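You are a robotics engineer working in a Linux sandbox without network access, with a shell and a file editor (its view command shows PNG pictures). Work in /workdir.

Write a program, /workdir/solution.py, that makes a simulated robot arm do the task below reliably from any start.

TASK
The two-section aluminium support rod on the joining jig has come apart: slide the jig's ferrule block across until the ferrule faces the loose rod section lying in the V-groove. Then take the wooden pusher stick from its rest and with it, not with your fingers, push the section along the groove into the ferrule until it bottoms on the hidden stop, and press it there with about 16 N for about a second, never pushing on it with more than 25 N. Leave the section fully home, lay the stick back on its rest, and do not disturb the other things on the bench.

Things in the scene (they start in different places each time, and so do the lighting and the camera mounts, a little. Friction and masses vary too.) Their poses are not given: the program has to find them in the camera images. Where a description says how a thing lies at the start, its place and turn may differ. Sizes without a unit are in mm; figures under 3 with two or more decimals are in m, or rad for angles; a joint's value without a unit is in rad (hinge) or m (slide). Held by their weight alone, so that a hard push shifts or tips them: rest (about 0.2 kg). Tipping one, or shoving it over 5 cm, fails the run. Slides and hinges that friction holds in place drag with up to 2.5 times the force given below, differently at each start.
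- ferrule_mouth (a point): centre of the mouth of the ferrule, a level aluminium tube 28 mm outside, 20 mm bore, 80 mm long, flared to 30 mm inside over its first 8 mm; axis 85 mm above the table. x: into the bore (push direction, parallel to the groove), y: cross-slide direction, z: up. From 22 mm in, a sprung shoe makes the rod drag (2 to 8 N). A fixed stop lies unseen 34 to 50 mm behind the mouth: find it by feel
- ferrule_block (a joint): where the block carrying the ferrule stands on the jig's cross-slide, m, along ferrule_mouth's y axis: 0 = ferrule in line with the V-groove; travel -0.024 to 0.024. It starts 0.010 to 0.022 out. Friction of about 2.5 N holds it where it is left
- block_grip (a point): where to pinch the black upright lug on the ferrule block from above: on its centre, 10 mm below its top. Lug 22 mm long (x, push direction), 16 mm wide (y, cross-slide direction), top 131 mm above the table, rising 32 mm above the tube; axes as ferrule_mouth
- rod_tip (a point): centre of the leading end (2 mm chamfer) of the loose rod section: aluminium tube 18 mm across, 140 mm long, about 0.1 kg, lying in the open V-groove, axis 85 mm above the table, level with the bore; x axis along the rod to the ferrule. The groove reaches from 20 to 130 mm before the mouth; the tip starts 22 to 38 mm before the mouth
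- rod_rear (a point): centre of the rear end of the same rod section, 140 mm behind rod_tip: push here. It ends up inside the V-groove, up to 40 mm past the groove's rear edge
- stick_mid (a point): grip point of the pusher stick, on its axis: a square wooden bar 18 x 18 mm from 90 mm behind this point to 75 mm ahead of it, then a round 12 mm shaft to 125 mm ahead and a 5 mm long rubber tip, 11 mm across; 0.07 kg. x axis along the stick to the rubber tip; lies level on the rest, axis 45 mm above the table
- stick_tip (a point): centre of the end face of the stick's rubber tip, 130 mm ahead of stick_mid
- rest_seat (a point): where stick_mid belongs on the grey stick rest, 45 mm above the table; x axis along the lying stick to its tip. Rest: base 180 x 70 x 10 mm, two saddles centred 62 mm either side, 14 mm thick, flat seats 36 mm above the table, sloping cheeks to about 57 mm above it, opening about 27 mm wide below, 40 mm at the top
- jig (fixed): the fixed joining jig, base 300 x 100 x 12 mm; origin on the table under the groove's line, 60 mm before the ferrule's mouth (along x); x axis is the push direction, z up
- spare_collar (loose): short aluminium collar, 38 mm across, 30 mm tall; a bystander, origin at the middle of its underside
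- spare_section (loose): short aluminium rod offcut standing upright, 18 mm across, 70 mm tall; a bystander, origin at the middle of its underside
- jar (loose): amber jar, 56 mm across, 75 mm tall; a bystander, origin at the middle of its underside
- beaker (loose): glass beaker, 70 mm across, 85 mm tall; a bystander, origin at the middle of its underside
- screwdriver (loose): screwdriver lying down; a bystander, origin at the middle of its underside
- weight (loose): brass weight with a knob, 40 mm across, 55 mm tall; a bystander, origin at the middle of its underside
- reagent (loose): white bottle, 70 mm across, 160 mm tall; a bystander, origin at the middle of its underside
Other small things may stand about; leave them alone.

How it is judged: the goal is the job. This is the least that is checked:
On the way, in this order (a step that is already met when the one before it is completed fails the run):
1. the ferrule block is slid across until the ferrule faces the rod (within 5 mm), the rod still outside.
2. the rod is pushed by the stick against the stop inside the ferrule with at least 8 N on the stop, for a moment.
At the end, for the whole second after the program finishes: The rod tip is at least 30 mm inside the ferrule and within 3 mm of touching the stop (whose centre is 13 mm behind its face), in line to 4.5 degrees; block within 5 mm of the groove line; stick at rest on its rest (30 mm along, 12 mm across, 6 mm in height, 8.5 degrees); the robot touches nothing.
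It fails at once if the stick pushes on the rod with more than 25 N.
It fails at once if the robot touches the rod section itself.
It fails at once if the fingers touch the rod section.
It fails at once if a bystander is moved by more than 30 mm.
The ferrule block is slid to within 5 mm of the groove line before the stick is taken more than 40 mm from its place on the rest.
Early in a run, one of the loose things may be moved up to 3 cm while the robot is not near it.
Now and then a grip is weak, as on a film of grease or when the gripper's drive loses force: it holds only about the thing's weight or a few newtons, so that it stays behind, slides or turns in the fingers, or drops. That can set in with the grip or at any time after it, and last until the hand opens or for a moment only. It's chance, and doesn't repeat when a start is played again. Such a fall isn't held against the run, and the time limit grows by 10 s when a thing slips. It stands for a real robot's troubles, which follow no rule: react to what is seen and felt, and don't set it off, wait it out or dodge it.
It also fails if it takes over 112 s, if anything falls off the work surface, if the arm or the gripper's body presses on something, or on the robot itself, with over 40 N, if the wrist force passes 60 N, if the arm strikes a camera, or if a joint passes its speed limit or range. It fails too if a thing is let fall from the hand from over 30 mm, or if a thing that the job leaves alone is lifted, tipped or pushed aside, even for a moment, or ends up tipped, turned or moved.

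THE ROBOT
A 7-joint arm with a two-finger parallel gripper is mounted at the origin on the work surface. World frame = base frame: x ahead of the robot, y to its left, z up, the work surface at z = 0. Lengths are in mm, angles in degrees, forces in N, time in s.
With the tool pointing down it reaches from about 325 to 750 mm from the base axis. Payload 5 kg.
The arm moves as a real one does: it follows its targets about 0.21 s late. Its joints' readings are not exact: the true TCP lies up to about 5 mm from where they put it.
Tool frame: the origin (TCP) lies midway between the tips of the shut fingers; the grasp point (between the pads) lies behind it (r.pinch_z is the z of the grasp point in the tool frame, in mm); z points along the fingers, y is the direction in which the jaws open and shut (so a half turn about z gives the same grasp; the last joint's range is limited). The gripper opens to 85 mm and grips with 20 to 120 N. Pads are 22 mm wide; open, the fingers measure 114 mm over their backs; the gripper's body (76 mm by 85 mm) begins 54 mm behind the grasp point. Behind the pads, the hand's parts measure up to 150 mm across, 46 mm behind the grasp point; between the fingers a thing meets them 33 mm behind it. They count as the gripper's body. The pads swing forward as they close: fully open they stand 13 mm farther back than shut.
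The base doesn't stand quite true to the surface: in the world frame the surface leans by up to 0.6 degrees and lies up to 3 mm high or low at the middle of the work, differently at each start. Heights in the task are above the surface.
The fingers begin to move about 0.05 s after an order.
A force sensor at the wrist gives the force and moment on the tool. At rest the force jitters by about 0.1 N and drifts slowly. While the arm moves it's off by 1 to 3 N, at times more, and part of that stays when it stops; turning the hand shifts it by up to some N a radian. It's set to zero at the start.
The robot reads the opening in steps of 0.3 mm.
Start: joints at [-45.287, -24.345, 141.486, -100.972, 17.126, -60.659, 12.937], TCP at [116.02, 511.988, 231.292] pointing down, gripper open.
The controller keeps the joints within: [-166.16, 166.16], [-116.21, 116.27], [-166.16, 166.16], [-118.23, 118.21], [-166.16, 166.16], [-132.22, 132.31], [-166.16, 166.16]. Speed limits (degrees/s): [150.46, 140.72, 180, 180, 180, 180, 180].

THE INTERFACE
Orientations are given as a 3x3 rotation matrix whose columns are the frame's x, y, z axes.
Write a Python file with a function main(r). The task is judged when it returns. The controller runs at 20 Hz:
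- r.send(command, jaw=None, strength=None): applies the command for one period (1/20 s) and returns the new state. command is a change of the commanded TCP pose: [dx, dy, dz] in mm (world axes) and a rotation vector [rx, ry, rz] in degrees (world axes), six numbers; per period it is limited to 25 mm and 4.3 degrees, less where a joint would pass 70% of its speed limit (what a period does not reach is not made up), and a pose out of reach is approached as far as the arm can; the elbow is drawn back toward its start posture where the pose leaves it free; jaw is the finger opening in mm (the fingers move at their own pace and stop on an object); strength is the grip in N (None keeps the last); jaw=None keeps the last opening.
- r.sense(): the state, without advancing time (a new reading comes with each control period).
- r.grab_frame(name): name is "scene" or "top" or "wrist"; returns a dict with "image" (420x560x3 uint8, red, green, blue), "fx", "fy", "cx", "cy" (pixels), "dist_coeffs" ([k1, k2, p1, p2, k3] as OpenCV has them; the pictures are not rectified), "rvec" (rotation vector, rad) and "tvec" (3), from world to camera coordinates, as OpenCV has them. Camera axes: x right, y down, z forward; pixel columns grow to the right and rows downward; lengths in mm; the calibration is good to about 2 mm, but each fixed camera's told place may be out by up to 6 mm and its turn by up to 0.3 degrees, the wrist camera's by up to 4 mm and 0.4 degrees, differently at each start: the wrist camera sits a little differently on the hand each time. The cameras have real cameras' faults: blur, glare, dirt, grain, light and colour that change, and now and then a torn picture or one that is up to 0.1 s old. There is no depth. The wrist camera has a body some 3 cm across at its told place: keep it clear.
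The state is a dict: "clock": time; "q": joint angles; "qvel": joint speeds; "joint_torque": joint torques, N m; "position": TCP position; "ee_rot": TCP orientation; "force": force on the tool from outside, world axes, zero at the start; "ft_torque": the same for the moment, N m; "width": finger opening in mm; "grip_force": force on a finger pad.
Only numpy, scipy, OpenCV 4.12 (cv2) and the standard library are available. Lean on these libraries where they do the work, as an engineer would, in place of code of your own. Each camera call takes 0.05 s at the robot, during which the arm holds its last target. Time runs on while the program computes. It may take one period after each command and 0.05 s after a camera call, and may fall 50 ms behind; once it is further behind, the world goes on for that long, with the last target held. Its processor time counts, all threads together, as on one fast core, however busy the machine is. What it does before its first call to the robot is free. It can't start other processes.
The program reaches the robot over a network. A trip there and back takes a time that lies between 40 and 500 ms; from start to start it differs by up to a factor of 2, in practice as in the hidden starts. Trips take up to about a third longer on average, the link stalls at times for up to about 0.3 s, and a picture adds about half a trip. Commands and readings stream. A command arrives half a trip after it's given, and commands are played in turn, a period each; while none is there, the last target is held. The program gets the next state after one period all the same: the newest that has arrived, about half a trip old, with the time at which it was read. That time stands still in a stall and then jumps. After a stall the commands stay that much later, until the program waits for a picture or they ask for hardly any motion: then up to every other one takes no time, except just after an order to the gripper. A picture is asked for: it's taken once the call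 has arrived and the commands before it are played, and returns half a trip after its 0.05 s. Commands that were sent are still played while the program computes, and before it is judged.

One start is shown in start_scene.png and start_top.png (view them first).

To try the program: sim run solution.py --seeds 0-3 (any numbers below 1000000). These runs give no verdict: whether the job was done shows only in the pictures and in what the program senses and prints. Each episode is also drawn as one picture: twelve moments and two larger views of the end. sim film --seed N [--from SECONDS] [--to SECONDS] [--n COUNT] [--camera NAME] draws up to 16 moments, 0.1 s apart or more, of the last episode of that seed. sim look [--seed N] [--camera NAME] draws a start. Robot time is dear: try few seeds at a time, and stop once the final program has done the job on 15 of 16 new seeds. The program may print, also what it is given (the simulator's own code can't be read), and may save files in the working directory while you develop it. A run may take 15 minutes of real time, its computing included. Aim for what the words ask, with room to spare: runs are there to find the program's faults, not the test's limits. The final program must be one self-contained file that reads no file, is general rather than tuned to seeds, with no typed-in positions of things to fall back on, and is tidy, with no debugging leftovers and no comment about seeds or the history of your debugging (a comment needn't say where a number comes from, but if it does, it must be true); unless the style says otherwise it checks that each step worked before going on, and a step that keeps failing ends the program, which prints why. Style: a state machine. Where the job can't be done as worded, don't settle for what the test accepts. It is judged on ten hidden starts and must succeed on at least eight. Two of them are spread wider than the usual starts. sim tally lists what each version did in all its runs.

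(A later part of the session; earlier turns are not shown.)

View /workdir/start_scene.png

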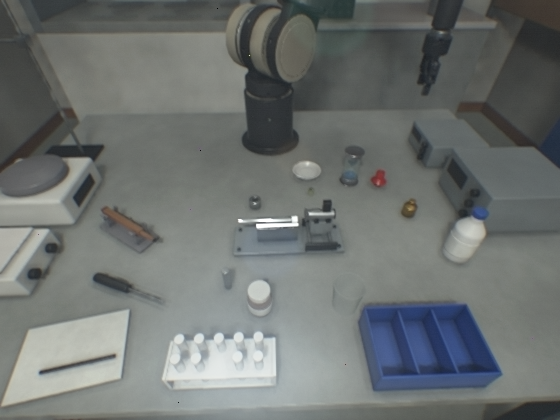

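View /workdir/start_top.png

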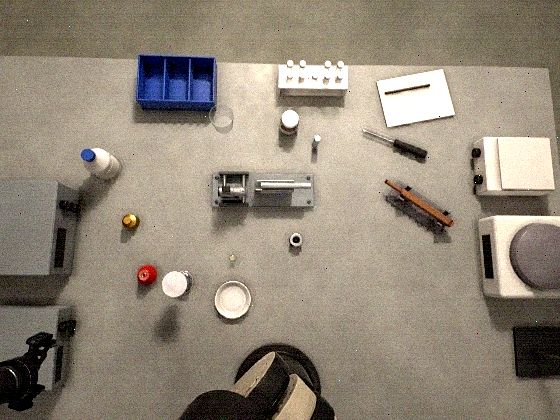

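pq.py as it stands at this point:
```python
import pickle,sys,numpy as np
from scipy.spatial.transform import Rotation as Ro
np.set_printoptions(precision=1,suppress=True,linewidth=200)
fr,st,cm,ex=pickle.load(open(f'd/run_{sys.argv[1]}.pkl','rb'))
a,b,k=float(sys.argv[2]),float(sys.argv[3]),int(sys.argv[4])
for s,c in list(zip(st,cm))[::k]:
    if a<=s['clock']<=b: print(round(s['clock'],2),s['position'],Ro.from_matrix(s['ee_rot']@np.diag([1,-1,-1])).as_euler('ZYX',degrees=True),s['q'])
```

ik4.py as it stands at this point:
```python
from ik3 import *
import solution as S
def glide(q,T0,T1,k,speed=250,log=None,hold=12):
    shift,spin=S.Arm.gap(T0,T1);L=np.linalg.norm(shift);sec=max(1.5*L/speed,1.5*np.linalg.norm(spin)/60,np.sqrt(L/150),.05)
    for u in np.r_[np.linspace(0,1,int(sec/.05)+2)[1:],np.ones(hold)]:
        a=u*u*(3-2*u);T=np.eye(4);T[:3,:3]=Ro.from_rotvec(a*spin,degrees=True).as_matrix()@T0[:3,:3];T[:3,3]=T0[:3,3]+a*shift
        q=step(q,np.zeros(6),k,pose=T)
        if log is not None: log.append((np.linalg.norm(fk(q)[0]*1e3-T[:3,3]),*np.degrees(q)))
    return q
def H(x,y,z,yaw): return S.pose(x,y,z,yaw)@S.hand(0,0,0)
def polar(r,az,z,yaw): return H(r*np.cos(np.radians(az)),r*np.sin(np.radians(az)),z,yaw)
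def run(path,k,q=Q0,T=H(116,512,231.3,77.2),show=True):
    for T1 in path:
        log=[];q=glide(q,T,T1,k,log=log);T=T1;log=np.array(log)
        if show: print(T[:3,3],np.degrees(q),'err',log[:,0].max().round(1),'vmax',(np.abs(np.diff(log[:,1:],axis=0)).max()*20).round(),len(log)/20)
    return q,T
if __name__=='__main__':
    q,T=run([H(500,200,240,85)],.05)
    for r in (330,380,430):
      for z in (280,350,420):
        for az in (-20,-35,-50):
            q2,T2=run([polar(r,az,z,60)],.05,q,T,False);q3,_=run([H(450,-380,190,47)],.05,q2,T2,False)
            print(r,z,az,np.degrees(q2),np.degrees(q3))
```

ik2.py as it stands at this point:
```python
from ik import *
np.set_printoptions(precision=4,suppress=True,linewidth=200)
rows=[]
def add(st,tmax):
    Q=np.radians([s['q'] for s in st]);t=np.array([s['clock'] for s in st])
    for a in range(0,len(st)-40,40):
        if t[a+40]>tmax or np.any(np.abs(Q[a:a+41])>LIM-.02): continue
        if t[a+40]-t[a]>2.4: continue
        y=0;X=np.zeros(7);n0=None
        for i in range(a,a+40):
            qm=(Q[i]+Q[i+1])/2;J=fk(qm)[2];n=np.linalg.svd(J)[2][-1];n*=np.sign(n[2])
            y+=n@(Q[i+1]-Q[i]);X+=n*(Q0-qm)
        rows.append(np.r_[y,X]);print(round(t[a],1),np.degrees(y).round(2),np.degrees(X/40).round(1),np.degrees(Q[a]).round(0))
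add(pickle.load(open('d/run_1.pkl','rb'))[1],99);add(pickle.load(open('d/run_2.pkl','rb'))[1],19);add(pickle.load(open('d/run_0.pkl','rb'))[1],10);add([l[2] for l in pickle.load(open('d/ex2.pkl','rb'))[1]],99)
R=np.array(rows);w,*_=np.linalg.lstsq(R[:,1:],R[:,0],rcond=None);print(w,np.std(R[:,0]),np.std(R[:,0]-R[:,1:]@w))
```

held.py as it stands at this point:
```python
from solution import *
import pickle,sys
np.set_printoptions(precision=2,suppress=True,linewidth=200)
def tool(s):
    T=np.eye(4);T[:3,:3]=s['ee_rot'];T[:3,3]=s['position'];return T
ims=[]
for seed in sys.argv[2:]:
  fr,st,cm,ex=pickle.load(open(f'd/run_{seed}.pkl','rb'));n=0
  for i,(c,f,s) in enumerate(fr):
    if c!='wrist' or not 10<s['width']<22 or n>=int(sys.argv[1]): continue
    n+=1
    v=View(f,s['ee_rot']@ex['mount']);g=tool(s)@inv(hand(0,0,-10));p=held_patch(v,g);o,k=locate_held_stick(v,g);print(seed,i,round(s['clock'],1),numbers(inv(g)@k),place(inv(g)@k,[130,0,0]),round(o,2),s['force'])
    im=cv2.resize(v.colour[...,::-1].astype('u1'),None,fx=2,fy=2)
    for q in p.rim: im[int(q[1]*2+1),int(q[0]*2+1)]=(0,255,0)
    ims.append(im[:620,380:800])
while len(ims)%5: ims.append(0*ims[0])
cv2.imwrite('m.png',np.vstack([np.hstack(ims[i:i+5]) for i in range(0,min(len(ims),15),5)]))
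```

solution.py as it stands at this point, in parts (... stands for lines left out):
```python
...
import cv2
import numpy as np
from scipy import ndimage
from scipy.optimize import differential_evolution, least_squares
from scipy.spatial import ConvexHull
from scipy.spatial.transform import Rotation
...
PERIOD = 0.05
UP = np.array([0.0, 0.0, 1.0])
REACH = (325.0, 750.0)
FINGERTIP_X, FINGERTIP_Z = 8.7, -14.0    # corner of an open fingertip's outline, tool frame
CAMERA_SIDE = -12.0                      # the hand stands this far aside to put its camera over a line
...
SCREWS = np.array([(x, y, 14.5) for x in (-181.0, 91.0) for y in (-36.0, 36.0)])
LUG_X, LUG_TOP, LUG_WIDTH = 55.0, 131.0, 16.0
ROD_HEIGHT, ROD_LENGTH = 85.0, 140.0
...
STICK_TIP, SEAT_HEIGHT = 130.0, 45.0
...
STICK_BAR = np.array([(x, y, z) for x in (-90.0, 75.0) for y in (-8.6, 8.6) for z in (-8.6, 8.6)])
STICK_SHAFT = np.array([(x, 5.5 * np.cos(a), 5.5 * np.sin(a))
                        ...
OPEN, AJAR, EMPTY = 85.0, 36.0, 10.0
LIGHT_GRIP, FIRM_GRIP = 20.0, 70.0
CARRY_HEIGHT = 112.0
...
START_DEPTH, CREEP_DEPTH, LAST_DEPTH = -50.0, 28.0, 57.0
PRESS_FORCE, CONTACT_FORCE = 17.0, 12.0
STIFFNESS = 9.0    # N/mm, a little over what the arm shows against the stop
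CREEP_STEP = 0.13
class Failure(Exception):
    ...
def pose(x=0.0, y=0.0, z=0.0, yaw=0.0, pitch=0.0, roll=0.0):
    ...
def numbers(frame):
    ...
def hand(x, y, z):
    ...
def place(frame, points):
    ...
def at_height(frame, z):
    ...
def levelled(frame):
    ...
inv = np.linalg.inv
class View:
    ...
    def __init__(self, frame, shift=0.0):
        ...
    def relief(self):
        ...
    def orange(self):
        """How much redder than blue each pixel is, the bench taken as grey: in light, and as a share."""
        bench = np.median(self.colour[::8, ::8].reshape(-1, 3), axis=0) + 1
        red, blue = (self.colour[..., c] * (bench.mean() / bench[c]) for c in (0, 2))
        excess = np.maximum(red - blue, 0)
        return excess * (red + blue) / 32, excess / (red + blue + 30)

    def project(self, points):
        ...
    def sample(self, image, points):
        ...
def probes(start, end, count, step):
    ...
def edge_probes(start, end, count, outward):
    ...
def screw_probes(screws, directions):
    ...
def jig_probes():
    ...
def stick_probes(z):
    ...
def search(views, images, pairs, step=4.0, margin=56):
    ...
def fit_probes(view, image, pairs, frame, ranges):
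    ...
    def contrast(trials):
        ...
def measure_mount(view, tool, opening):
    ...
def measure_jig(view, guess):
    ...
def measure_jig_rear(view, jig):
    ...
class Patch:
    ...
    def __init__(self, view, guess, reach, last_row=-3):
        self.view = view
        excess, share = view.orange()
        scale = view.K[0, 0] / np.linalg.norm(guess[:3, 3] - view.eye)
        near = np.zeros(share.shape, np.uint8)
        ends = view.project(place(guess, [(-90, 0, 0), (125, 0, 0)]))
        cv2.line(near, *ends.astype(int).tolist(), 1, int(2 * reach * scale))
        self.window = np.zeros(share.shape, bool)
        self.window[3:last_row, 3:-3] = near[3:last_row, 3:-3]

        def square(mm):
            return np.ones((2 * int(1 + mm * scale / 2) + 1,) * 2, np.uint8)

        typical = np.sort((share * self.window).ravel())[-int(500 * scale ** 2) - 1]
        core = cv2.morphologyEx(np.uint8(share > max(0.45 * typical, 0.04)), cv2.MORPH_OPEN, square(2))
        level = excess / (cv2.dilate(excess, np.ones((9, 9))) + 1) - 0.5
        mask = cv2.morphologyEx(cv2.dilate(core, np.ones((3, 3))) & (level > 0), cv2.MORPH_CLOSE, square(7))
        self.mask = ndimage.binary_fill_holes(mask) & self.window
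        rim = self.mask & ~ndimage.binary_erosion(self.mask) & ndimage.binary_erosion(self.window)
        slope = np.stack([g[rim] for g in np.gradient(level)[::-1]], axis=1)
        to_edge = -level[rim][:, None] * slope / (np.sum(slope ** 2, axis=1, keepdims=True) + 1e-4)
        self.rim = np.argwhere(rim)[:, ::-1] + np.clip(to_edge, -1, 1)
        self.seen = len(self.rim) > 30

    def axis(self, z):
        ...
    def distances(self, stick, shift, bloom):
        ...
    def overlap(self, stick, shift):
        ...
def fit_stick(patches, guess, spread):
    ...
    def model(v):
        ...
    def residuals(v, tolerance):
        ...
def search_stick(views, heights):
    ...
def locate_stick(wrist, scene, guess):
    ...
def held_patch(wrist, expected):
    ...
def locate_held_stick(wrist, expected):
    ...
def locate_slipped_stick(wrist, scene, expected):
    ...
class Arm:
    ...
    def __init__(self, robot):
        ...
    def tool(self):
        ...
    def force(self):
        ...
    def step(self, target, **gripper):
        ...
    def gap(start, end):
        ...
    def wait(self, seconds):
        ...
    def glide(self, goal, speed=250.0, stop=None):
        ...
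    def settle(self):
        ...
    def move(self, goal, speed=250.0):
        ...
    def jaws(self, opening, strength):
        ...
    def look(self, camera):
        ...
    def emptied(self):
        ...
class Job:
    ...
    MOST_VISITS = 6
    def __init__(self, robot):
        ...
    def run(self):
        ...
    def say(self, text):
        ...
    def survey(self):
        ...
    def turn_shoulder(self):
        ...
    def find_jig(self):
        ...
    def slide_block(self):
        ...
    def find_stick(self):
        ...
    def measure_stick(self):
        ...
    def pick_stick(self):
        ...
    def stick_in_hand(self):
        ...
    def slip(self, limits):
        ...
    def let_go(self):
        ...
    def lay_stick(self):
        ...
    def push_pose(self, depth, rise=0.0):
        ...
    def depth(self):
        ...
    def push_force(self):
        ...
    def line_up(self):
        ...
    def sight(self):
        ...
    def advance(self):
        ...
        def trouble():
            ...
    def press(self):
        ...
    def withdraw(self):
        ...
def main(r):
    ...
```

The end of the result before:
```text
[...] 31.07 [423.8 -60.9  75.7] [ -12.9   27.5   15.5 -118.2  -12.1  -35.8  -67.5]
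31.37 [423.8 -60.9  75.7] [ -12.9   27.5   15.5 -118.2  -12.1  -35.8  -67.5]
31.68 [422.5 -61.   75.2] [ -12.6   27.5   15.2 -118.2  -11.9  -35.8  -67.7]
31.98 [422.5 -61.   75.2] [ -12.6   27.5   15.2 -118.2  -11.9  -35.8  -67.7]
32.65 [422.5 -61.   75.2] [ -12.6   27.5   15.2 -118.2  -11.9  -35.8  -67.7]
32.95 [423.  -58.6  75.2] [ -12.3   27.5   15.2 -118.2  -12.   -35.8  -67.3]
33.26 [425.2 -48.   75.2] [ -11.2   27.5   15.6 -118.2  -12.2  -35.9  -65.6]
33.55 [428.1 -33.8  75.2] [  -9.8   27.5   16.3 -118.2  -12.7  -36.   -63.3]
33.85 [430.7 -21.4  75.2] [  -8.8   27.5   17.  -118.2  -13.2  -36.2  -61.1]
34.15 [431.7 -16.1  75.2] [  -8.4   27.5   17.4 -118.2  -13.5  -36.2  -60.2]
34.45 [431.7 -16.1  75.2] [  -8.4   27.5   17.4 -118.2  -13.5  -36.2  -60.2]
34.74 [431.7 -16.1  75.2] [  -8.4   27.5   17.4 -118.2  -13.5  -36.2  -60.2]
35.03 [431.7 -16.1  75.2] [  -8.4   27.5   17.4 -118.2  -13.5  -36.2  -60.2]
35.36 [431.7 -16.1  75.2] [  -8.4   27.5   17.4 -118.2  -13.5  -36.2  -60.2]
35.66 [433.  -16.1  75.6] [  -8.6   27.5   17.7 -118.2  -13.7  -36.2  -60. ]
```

```bash
cd /workdir; python3 pq.py 2 38 46 3; python3 pq.py 2 9 21 5
```

```text
38.08 [436.4  -0.9  75.2] [78.2  0.  -0. ] [  -4.6   28.3   15.2 -116.7  -12.1  -36.5  -59.7]
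38.23 [436.9   1.5  75.2] [78.2 -0.  -0. ] [  -4.3   28.3   15.2 -116.6  -12.1  -36.5  -59.3]
38.38 [437.5   4.5  75.2] [78.3 -0.  -0. ] [  -4.    28.4   15.3 -116.5  -12.1  -36.6  -59. ]
38.53 [438.    7.1  75.2] [78.3 -0.  -0. ] [  -3.7   28.4   15.3 -116.4  -12.1  -36.7  -58.6]
38.68 [438.4   9.4  75.2] [78.3  0.   0. ] [  -3.4   28.5   15.3 -116.3  -12.2  -36.7  -58.3]
38.83 [438.9  11.5  75.2] [78.2  0.   0. ] [  -3.1   28.5   15.3 -116.2  -12.2  -36.8  -58. ]
38.98 [439.4  13.4  75.2] [78.2 -0.  -0. ] [  -2.9   28.5   15.4 -116.1  -12.2  -36.8  -57.8]
39.12 [439.6  14.7  75.2] [78.3 -0.  -0. ] [  -2.8   28.6   15.4 -116.1  -12.2  -36.8  -57.6]
39.28 [439.8  15.4  75.2] [78.2 -0.  -0. ] [  -2.7   28.6   15.4 -116.1  -12.2  -36.8  -57.5]
39.43 [439.8  15.6  75.2] [78.2 -0.  -0. ] [  -2.6   28.6   15.4 -116.1  -12.2  -36.8  -57.5]
39.58 [439.8  15.6  75.2] [78.2 -0.  -0. ] [  -2.6   28.6   15.4 -116.1  -12.2  -36.9  -57.5]
39.74 [439.8  15.7  75.2] [78.2 -0.  -0. ] [  -2.6   28.6   15.4 -116.1  -12.2  -36.9  -57.5]
40.61 [439.8  15.7  75.2] [78.2 -0.  -0. ] [  -2.6   28.6   15.4 -116.1  -12.2  -36.9  -57.5]
40.75 [439.8  15.7  75.2] [78.2 -0.  -0. ] [  -2.6   28.6   15.4 -116.1  -12.2  -36.9  -57.5]
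40.89 [439.8  15.2  75.2] [78.5  0.  -0. ] [  -2.7   28.6   15.4 -116.1  -12.2  -36.9  -57.8]
41.06 [438.2   7.7  74.9] [78.4  0.   0. ] [  -3.3   28.6   14.9 -116.2  -11.9  -36.7  -59. ]
41.2 [436.   -2.9  75. ] [78.3  0.   0. ] [  -4.2   28.5   14.4 -116.3  -11.5  -36.5  -60.6]
41.37 [433.2 -17.3  75.3] [78.2  0.  -0. ] [  -5.5   28.4   13.6 -116.5  -10.9  -36.3  -62.9]
41.51 [430.5 -30.3  75.3] [78.2  0.  -0. ] [  -6.8   28.3   13.  -116.6  -10.5  -36.1  -65. ]
41.64 [428.1 -41.4  75.2] [78.2  0.   0. ] [  -7.9   28.3   12.6 -116.7  -10.2  -36.   -66.7]
41.81 [425.7 -52.6  75.1] [78.2  0.   0. ] [  -9.2   28.3   12.3 -116.8   -9.9  -35.9  -68.5]
41.94 [424.5 -58.1  75.2] [78.2 -0.   0. ] [  -9.8   28.3   12.1 -116.8   -9.8  -35.8  -69.3]
42.11 [422.3 -60.2  77.9] [78.2  0.   0.2] [ -10.1   28.    12.1 -116.7   -9.5  -36.5  -69.9]
42.25 [423.3 -60.2  87.8] [78.3  0.   0.1] [ -10.4   26.8   12.5 -116.3   -9.1  -37.9  -70.3]
42.41 [425.7 -60.8 100.2] [78.3 -0.  -0.4] [ -10.7   25.3   12.8 -115.9   -8.6  -39.4  -70.7]
42.56 [425.3 -62.5 103.1] [78.1 -0.  -0.3] [ -11.    25.    12.8 -115.6   -8.5  -40.   -71. ]
42.71 [424.  -67.9 101.4] [77.6 -0.   0. ] [ -11.7   25.3   12.7 -115.4   -8.3  -40.2  -71.4]
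42.87 [423.4 -81.3 101.2] [76.4 -0.   0.1] [ -13.2   25.6   12.4 -114.8   -8.2  -40.4  -72.1]
43.01 [423.8 -97.6 102.1] [74.9 -0.  -0. ] [ -15.    25.9   12.  -114.1   -8.   -40.7  -73. ]
43.16 [ 423.9 -118.3  102.5] [73. -0. -0.] [ -17.3   26.5   11.6 -113.    -7.8  -41.2  -74.1]
43.3 [ 423.5 -140.7  102.2] [71. -0. -0.] [ -19.8   27.2   11.1 -111.7   -7.6  -41.8  -75.1]
43.46 [ 423.2 -168.5  102. ] [68.4  0.   0. ] [ -22.9   28.2   10.7 -109.8   -7.5  -42.6  -76.3]
43.62 [ 422.5 -198.   101.8] [65.6 -0.   0.1] [ -26.4   29.4   10.8 -107.7   -7.6  -43.7  -77.1]
43.75 [ 422.  -223.9  101.6] [63.3  0.   0.1] [ -29.9   30.3   11.6 -105.9   -8.3  -44.7  -77.2]
43.8 [ 421.9 -233.6  101.5] [62.4  0.   0.1] [ -31.3   30.6   12.1 -105.2   -8.7  -45.1  -77.1]
44.06 [ 420.9 -282.4  101.1] [58.  -0.   0.1] [ -39.4   32.2   16.4 -102.1  -11.7  -47.5  -75.4]
44.2 [ 418.7 -297.8  100.4] [56.5 -0.   0.2] [ -42.1   32.7   18.  -101.3  -12.9  -48.2  -74.6]
44.36 [ 422.1 -314.4  102.4] [55.2  0.1  0. ] [ -45.3   33.2   20.8 -100.1  -14.9  -49.5  -73. ]
44.51 [ 421.5 -337.7  102.3] [53.1  0.   0. ] [-49.7  34.1  24.4 -98.6 -17.4 -51.  -71.1]
44.65 [ 420.  -358.5  101.3] [51.1 -0.   0.1] [-53.8  35.1  27.9 -97.4 -19.7 -52.6 -69.2]
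44.82 [ 419.5 -378.1  100.9] [49.3 -0.   0.2] [-57.9  36.1  31.8 -96.2 -22.4 -54.3 -67. ]
44.97 [ 419.3 -390.9  100.8] [48.1 -0.   0.2] [-61.1  36.9  35.2 -95.7 -24.7 -55.6 -65.2]
45.11 [ 419.6 -398.6  100.9] [47.4 -0.1  0.1] [-63.6  37.3  38.2 -95.7 -26.6 -56.6 -63.5]
45.26 [ 419.7 -401.4  101.1] [47.2 -0.1  0.1] [-65.8  37.4  41.3 -96.4 -28.4 -57.2 -61.8]
45.41 [ 420.  -402.2  101.7] [47.2 -0.   0. ] [-67.8  37.5  44.1 -97.3 -30.  -57.7 -60.2]
45.49 [ 420.1 -402.3  101.9] [47.1 -0.   0. ] [-68.8  37.5  45.6 -97.9 -30.8 -58.  -59.4]
9.08 [501.5 251.7 213. ] [79.7 -0.  -0.1] [ -25.3   32.7   87.2 -104.4  -33.9  -76.4   -9.4]
9.33 [500.5 265.3 194.3] [79.5 -0.   0. ] [ -22.6   35.    85.5 -104.7  -36.2  -75.4   -7.2]
9.58 [499.8 284.6 166.7] [79.  -0.   0.1] [ -18.6   38.4   82.8 -104.8  -39.8  -74.    -3.9]
9.83 [498.9 301.2 142.7] [78.6 -0.   0.2] [ -15.3   41.3   80.3 -104.6  -42.8  -72.8   -1.3]
10.09 [500.3 305.9 135.9] [78.3 -0.   0. ] [ -14.2   42.1   79.4 -104.3  -43.7  -72.3   -0.5]
10.34 [501.3 305.8 135.7] [78.1 -0.  -0.1] [ -14.    42.    79.  -104.3  -43.8  -72.1   -0.5]
10.58 [500.7 306.5 135. ] [78.2 -0.  -0.1] [ -13.8   42.    78.8 -104.2  -43.7  -72.    -0.6]
10.82 [500.4 306.6 134.8] [78.2 -0.  -0. ] [ -13.7   41.9   78.6 -104.2  -43.6  -71.9   -0.7]
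11.08 [500.4 306.6 134.8] [78.2 -0.  -0. ] [ -13.6   41.9   78.4 -104.1  -43.5  -71.8   -0.8]
11.33 [501.2 306.8 130.4] [78.2 -0.1 -0.1] [ -13.4   42.2   77.9 -104.4  -44.   -71.2   -0.6]
11.59 [499.7 306.8 116.1] [78.2 -0.   0.1] [ -12.8   43.4   76.9 -105.   -45.2  -70.2   -0. ]
11.83 [499.9 306.9 112. ] [78.3 -0.   0.1] [ -12.6   43.7   76.4 -105.2  -45.6  -69.7    0.2]
12.07 [500.6 306.6 112.2] [78.2 -0.  -0. ] [ -12.5   43.6   76.2 -105.2  -45.7  -69.6    0.2]
12.32 [500.5 306.5 111.8] [78.3 -0.  -0.1] [ -12.5   43.6   76.1 -105.2  -45.7  -69.5    0.1]
12.58 [500.1 306.5 111.7] [78.3  0.  -0. ] [ -12.4   43.5   76.  -105.2  -45.6  -69.5    0. ]
12.83 [500.2 306.6 111.8] [78.3 -0.   0. ] [ -12.4   43.5   75.9 -105.2  -45.5  -69.4   -0. ]
13.07 [499.8 306.9 111.8] [78.3 -0.   0. ] [ -12.3   43.5   75.9 -105.2  -45.4  -69.4   -0. ]
13.33 [499.9 306.9 111.8] [78.3 -0.   0. ] [ -12.3   43.4   75.8 -105.2  -45.4  -69.3   -0.1]
13.58 [499.9 307.  111.8] [78.3 -0.   0. ] [ -12.2   43.4   75.8 -105.1  -45.4  -69.3   -0.1]
13.83 [500.  306.9 111.9] [78.3 -0.   0. ] [ -12.2   43.4   75.7 -105.1  -45.3  -69.3   -0.1]
14.08 [500.1 306.9 111.9] [78.3 -0.   0. ] [ -12.2   43.4   75.7 -105.1  -45.3  -69.3   -0.1]
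14.33 [500.  306.9 111.9] [78.3 -0.   0. ] [ -12.2   43.4   75.7 -105.1  -45.3  -69.3   -0.2]
14.57 [500.2 306.6 111.8] [78.2 -0.   0. ] [ -12.2   43.4   75.6 -105.1  -45.3  -69.2   -0.2]
14.83 [500.3 306.6 111.8] [78.2 -0.   0. ] [ -12.2   43.4   75.6 -105.1  -45.3  -69.2   -0.2]
15.07 [499.  307.2 118. ] [78.3  0.   0.2] [ -12.3   42.8   76.  -104.7  -44.4  -69.9   -0.7]
15.34 [501.3 306.7 153.5] [78.2 -0.  -0.2] [ -13.6   39.8   78.4 -102.7  -41.1  -72.8   -2.4]
15.58 [501.9 306.5 183.1] [78.2 -0.1 -0.3] [ -14.6   37.4   80.4 -100.7  -38.5  -75.6   -3.8]
15.83 [500.  305.9 188.5] [78.2 -0.1  0.1] [ -15.1   37.1   81.1 -100.3  -37.7  -76.4   -4.2]
16.08 [498.6 294.9 188.9] [77.8 -0.   0.2] [ -16.8   36.3   81.6 -101.7  -37.   -75.7   -4.4]
16.34 [497.8 270.5 190.5] [76.7 -0.  -0. ] [ -20.4   34.1   82.4 -104.5  -35.4  -73.8   -5. ]
16.59 [495.3 236.7 190.4] [75.2 -0.  -0. ] [ -25.3   31.3   83.4 -108.1  -33.1  -71.2   -6.4]
16.79 [492.8 203.  190.5] [73.7 -0.  -0. ] [ -30.1   28.6   84.1 -111.1  -30.8  -68.7   -8.4]
17.08 [489.7 148.  191.5] [71.1  0.1 -0.2] [ -37.3   24.2   84.2 -114.9  -27.   -65.1  -12.6]
17.34 [484.5 112.2 188.9] [69.8 -0.1  0.3] [ -40.8   21.4   81.9 -116.7  -23.8  -62.3  -17.8]
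17.59 [481.4  53.8 190.5] [67.1  0.1 -0. ] [ -43.8   17.6   75.3 -117.5  -20.   -59.5  -25.8]
17.83 [477.1  -3.5 190.7] [64.6  0.1 -0.1] [ -47.5   15.9   70.4 -117.6  -17.9  -58.2  -32.8]
18.08 [472.  -65.3 190.3] [61.8  0.  -0. ] [ -53.1   15.8   67.8 -117.1  -17.4  -57.9  -38.5]
18.33 [ 467.6 -125.6  190.5] [59.  -0.1 -0.1] [ -58.5   17.    65.8 -115.4  -18.1  -58.6  -43.1]
18.58 [ 463.1 -183.6  190.3] [56.4 -0.1 -0. ] [ -63.3   19.2   64.  -112.7  -19.8  -60.1  -46.8]
18.83 [ 459.  -238.2  190.2] [54.  -0.1 -0. ] [ -67.2   22.    62.7 -109.   -22.   -62.3  -49.7]
18.97 [ 456.8 -264.7  189.9] [52.8 -0.1  0. ] [ -69.2   23.7   62.6 -107.   -23.4  -63.6  -50.7]
19.33 [ 451.6 -326.8  190. ] [50.1 -0.   0. ] [ -75.1   28.4   65.1 -102.1  -27.7  -67.7  -51.7]
19.58 [ 449.  -357.3  189.7] [48.7 -0.1  0.1] [-78.4  31.3  67.8 -99.5 -30.6 -70.5 -51.5]
19.82 [ 447.6 -375.5  189.8] [47.9 -0.   0. ] [-80.5  33.3  70.1 -97.9 -32.7 -72.5 -51. ]
20.07 [ 447.2 -383.3  190.2] [47.6 -0.  -0. ] [-82.1  34.5  72.2 -97.5 -34.2 -73.8 -50.2]
20.33 [ 447.2 -384.5  190.8] [47.5  0.  -0.1] [-83.2  35.   74.1 -97.8 -35.  -74.4 -49.3]
20.58 [ 446.9 -384.5  190.2] [47.5 -0.   0. ] [-84.   35.6  75.6 -98.2 -35.7 -74.9 -48.5]
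```

```bash
cd /workdir; python3 - <<'E'
import pickle,numpy as np
np.set_printoptions(precision=2,suppress=True,linewidth=200)
fr,st,cm,ex=pickle.load(open('d/run_2.pkl','rb'))
for s in st[::5]:
    if 27.5<s['clock']<37.5 or 58<s['clock']<63: print(round(s['clock'],2),s['q'][2:4].round(3),s['joint_torque'][:4])
E
```

```text
27.62 [  73.21 -106.51] [  1.16 -42.88  14.52  18.74]
27.86 [  73.78 -107.43] [   1.47 -130.61   21.48   12.22]
28.12 [  74.81 -110.82] [ 16.64 -95.06  18.9   12.61]
28.36 [  75.28 -114.9 ] [  64.43 -142.11  -18.33   17.28]
28.63 [  65.23 -117.6 ] [ 57.01 -43.7   -0.61  17.79]
28.88 [  51.36 -117.93] [ 11.02 -19.22   5.55   7.81]
29.12 [  39.11 -117.93] [ -2.02 -53.36   5.94   2.18]
29.38 [  30.17 -117.93] [-10.07 -60.59   4.09   0.49]
29.62 [  24.33 -117.93] [-15.34 -66.64   1.7    0.07]
29.88 [  21.03 -117.93] [-18.56 -68.72  -0.73   0.86]
30.12 [  19.54 -117.93] [-21.84 -53.51  -3.06  -5.74]
30.37 [  18.3  -117.93] [ 30.52   4.53 -14.16 -14.56]
30.62 [  15.63 -117.93] [ -20.41 -136.14    2.35  -24.25]
30.63 [  15.59 -117.93] [ -20.64 -139.2     2.22  -24.58]
31.12 [  15.   -117.93] [  6.49 -57.21  -6.74 -40.89]
31.37 [  14.99 -117.93] [  6.54 -68.59  -6.81 -48.92]
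31.62 [  14.98 -117.93] [  6.53 -66.44  -6.96 -57.17]
31.88 [  14.92 -117.93] [ 12.53 -60.6   -9.46 -65.92]
32.13 [  14.69 -117.93] [  3.75 -65.38  -6.7  -74.21]
32.75 [  14.66 -117.93] [  2.47 -66.7   -6.97 -94.26]
33.0 [  14.66 -117.93] [   1.82  -67.45   -7.01 -102.33]
33.26 [  14.66 -117.93] [  17.04  -65.78   -5.3  -108.73]
33.49 [  14.67 -117.93] [  11.83  -61.19    1.12 -107.36]
33.76 [  14.78 -117.93] [  8.76 -63.7    0.4  -90.79]
34.0 [  14.89 -117.93] [  5.3  -63.43   0.56 -58.83]
34.25 [  14.98 -117.93] [  1.32 -64.59   0.36 -11.08]
34.47 [  15.02 -117.85] [  0.02 -65.54   0.38  23.09]
34.74 [  15.03 -117.37] [  7.41 -64.72   0.7   20.03]
35.0 [  15.03 -117.26] [  6.47 -64.32   0.62  20.2 ]
35.25 [  15.03 -117.23] [  6.74 -63.88   0.66  20.32]
35.5 [  15.03 -117.22] [  6.87 -63.67   0.7   20.35]
35.75 [  15.03 -117.2 ] [  5.33 -64.23   1.21  20.81]
36.63 [  15.04 -117.11] [ -2.93 -64.84   0.22  20.4 ]
36.88 [  15.04 -117.09] [  8.38 -63.43   0.71  20.46]
37.13 [  15.06 -117.04] [  8.34 -64.31   0.7   20.31]
37.38 [  15.09 -116.96] [  8.15 -64.06   0.89  20.4 ]
58.22 [  73.37 -106.44] [ -1.05 -65.59  17.48  12.75]
58.48 [  74.06 -108.11] [   9.48 -125.41   21.17   12.09]
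58.73 [  75.07 -111.61] [ 17.78 -95.79  17.53  12.81]
58.98 [  74.59 -115.9 ] [ 108.94 -171.41  -43.37   19.9 ]
59.23 [  62.77 -117.72] [ 48.28 -23.     0.82  17.  ]
59.48 [  48.79 -117.93] [  3.93 -24.15   6.48   6.13]
59.74 [  36.46 -117.93] [ -4.14 -56.64   5.61   1.38]
59.99 [  28.35 -117.93] [-11.87 -62.33   3.56   0.3 ]
60.24 [  23.23 -117.93] [-16.01 -67.39   0.74   0.15]
60.49 [  20.47 -117.93] [-19.49 -69.06  -1.36   0.89]
60.73 [  19.34 -117.93] [-10.7  -42.27  -6.85  -7.95]
60.98 [  17.52 -117.93] [ 21.64 -12.94  -8.12 -17.15]
61.23 [  15.35 -117.93] [ -18.16 -144.92   -0.49  -26.57]
61.48 [  15.03 -117.93] [  1.59 -58.95  -6.   -34.77]
61.73 [  14.97 -117.93] [  8.03 -61.29  -6.88 -43.07]
61.98 [  14.96 -117.93] [  6.32 -67.02  -6.92 -51.4 ]
62.23 [  14.96 -117.93] [  6.67 -66.49  -6.89 -59.68]
62.48 [  14.91 -117.93] [ 12.49 -62.18  -9.59 -67.58]
62.73 [  14.69 -117.93] [  3.94 -64.46  -6.69 -76.09]
```

```bash
cd /workdir; python3 - <<'E'
s=open('solution.py').read()
s=s.replace('''        excess = np.maximum(red - blue, 0)
        return excess * (red + blue) / 32, excess / (red + blue + 30)''','''        return (red ** 2 - blue ** 2) / 32, np.maximum(red - blue, 0) / (red + blue + 30)''')
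s=s.replace('''        level = excess / (cv2.dilate(excess, np.ones((9, 9))) + 1) - 0.5
        mask = cv2.morphologyEx(cv2.dilate(core, np.ones((3, 3))) & (level > 0), cv2.MORPH_CLOSE, square(7))
''','''        # The edge lies halfway between the levels on its two sides, whatever glare adds to both.
        low, high = (extreme(excess, np.ones((9, 9))) for extreme in (cv2.erode, cv2.dilate))
        level = (excess - low) / (high - low + 1) - 0.5
        mask = cv2.dilate(core, np.ones((3, 3))) & (level > 0) | cv2.erode(core, np.ones((7, 7)))
        mask = cv2.morphologyEx(mask, cv2.MORPH_CLOSE, square(7))
''')
open('solution.py','w').write(s)
import pickle,numpy as np
d=list(pickle.load(open('d/run_1.pkl','rb')));d[3]={'mount':np.array([.9,2.63,.07])};pickle.dump(d,open('d/run_1.pkl','wb'))
E
sed -i 's/place(inv(g)@k,\[130,0,0\])/place(inv(g)@k,[130,0,0]),place(inv(g)@k,[55,0,0])/' held.py; python3 held.py 10 1 2
```

View /workdir/m.png

```text
1 7 38.0 [-1.63  0.35 -1.95 -0.17 -0.32  0.06] [128.37  -0.05  -1.22] [53.37  0.18 -1.64] 0.97 [-8.12  3.68 37.39]
1 9 40.5 [-1.54  0.44 -2.42 -0.15 -0.97  0.03] [128.44   0.11  -0.23] [53.45  0.3  -1.49] 0.98 [-0.69 -0.05 -0.61]
1 11 43.7 [-1.32  0.38 -1.73 -0.11 -0.5   0.03] [128.67   0.12  -0.61] [53.67  0.27 -1.25] 0.97 [ 0.73  0.63 -0.79]
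1 13 47.8 [-1.4   0.4  -3.22 -0.06 -1.97  0.03] [128.52   0.26   1.25] [53.57  0.34 -1.33] 0.97 [ 0.67 -0.05 -0.69]
1 15 68.5 [-1.39  0.38 -1.93 -0.11 -0.67  0.04] [128.6    0.14  -0.4 ] [53.61  0.27 -1.29] 0.97 [  3.25 -12.05  -0.26]
2 8 26.3 [-1.5  -0.06 -0.47  0.02  0.77  0.01] [128.49  -0.01  -2.21] [53.5  -0.04 -1.21] 0.97 [-0.96 -0.88  3.45]
2 9 32.5 [-1.52 -0.6  -5.55  0.16 -2.51 -0.02] [128.36  -0.23   0.14] [53.43 -0.44 -3.15] 0.98 [-0.03 -0.02 -0.77]
2 10 36.1 [-1.76  0.17 -2.28 -0.66  2.88  0.06] [128.06  -1.32  -8.81] [53.16 -0.46 -5.04] 0.95 [-0.31 -0.36 -0.81]
2 11 36.4 [-1.58 -0.12 -2.65 -0.52  1.63  0.03] [128.36  -1.29  -6.35] [53.39 -0.61 -4.22] 0.97 [-0.15 -0.24 -0.96]
2 12 40.1 [-1.65 -0.06 -2.2  -0.54  1.83  0.03] [128.27  -1.3   -6.34] [53.32 -0.58 -3.95] 0.96 [-0.52 -1.18 -0.95]
2 13 40.4 [-1.63 -0.06 -2.26 -0.54  1.75  0.03] [128.31  -1.28  -6.24] [53.34 -0.57 -3.94] 0.96 [-0.34 -1.22 -0.8 ]
2 14 46.1 [-1.48  0.05 -1.89 -0.04 -0.55  0.01] [128.51  -0.03  -0.64] [53.51  0.02 -1.36] 0.98 [-0.1  -0.23 -0.86]
2 17 56.9 [-1.52 -0.02  0.14 -0.07  1.73  0.02] [128.42  -0.18  -3.78] [53.46 -0.09 -1.52] 0.97 [-0.93 -0.3   3.25]
2 18 63.1 [-1.47 -0.63 -5.58  0.18 -2.86 -0.02] [128.37  -0.22   0.9 ] [53.46 -0.45 -2.84] 0.97 [-0.03 -0.16 -0.76]
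2 19 63.5 [-1.48 -0.61 -5.62  0.18 -2.88 -0.02] [128.35  -0.2    0.92] [53.45 -0.44 -2.86] 0.97 [ 0.03 -0.01 -0.75]
```

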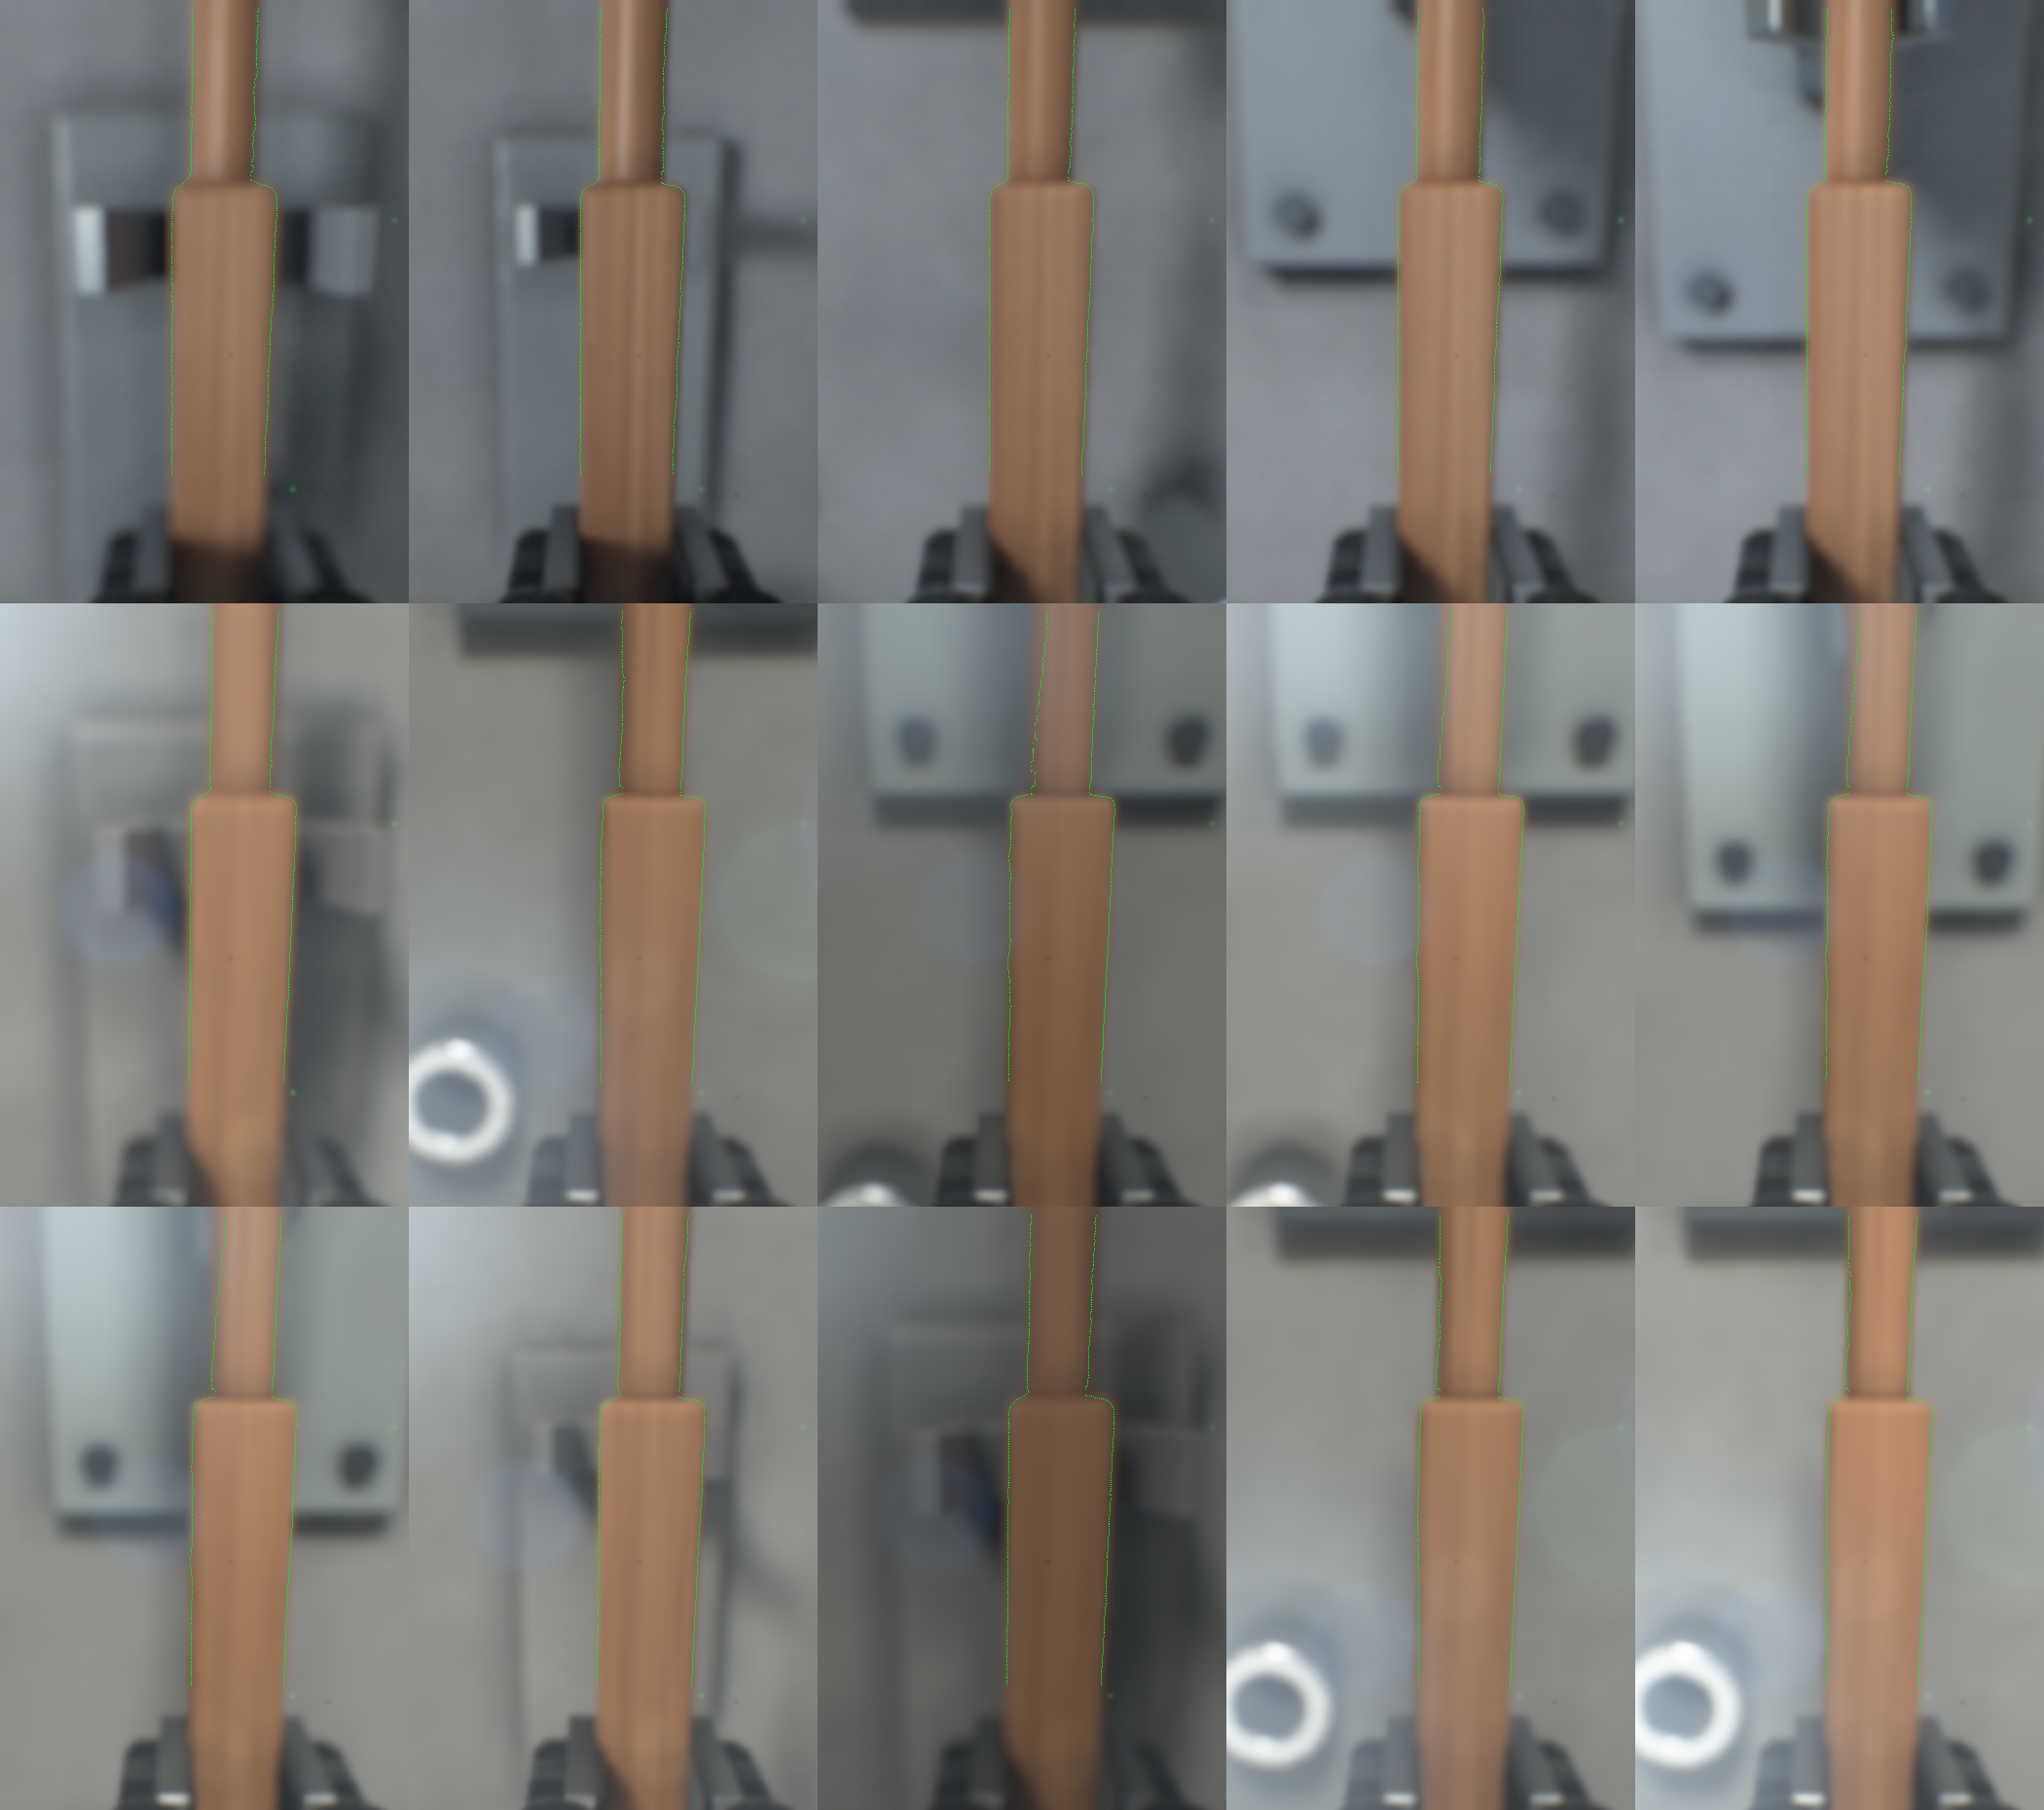

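```bash
cd /workdir; cat > ik11.py <<'E'
from ik4 import *
from multiprocessing import Pool
qs,Ts=run([polar(560,20,190,80)],.05,show=False)
qn,Tn=run([S.pose(170,415,520,80)@S.hand(0,0,0)@S.pose(pitch=21,roll=43),H(500,340,300,80),polar(600,20,190,80)],.05,show=False)
def f(a):
    r,az=a;out=''
    for q,T in ((qs,Ts),(qn,Tn)):
        q,T=run([polar(r,-10,190,60),polar(r,az,190,45),polar(r,az,35,45)],.05,q,T,False)
        out+='%4d,%4d,%4d e%-3d'%(*np.degrees(q[[0,2,3]]),np.linalg.norm(fk(q)[0]*1e3-T[:3,3]))
    return out
if __name__=='__main__':
  with Pool(4) as P:
    for r in (440,480,520,560,620,680,740):
        print(r,' | '.join(P.map(f,[(r,az) for az in (-20,-28,-34,-40,-48)])))
E
OMP_NUM_THREADS=1 python3 ik11.py
```

```text
440 -136, 108,-118 e0   -25,  15,-118 e0   | -144, 108,-118 e0   -33,  15,-118 e0   | -150, 108,-118 e0   -39,  15,-118 e0   | -156, 108,-118 e0   -45,  15,-118 e0   | -164, 108,-118 e0   -53,  15,-118 e0  
480 -150, 156,-116 e0   -39,  33,-118 e0   | -158, 157,-116 e0   -47,  33,-118 e0   | -164, 157,-116 e0   -53,  33,-118 e0   | -166, 147,-114 e0   -59,  33,-118 e0   | -166, 111,-111 e3   -67,  33,-118 e0  
520 -153, 156,-108 e0   -55,  56,-118 e0   | -161, 156,-108 e0   -63,  56,-118 e0   | -166, 153,-107 e0   -69,  56,-118 e0   | -166, 138,-105 e0   -75,  56,-118 e0   | -166, 102,-104 e40  -83,  56,-118 e0  
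560 -156, 156, -99 e0   -62,  70,-113 e0   | -164, 156, -99 e0   -70,  70,-113 e0   | -166, 146, -98 e0   -76,  70,-113 e0   | -166, 125, -96 e0   -83,  70,-113 e0   | -166, 132,-101 e91  -91,  71,-113 e0  
620 -161, 156, -86 e0   -57,  67, -99 e0   | -166, 150, -85 e0   -65,  67, -99 e0   | -166, 130, -83 e0   -71,  67, -99 e0   | -166, 125, -85 e48  -77,  67, -99 e0   | -166, 127, -94 e154 -85,  67, -99 e0  
680 -165, 157, -70 e0   -51,  66, -82 e0   | -166, 131, -68 e0   -59,  66, -82 e0   | -166, 126, -71 e51  -65,  66, -82 e0   | -166, 112, -76 e90  -71,  66, -82 e0   | -139, 123, -95 e525 -79,  66, -82 e0  
740 -166, 138, -49 e0   -45,  67, -61 e0   | -166,  94, -52 e79  -53,  67, -61 e0   | -166, 110, -57 e121 -59,  67, -61 e0   | -166, 126, -76 e296 -65,  67, -61 e0   | -148,  74, -61 e612 -73,  67, -62 e0
```

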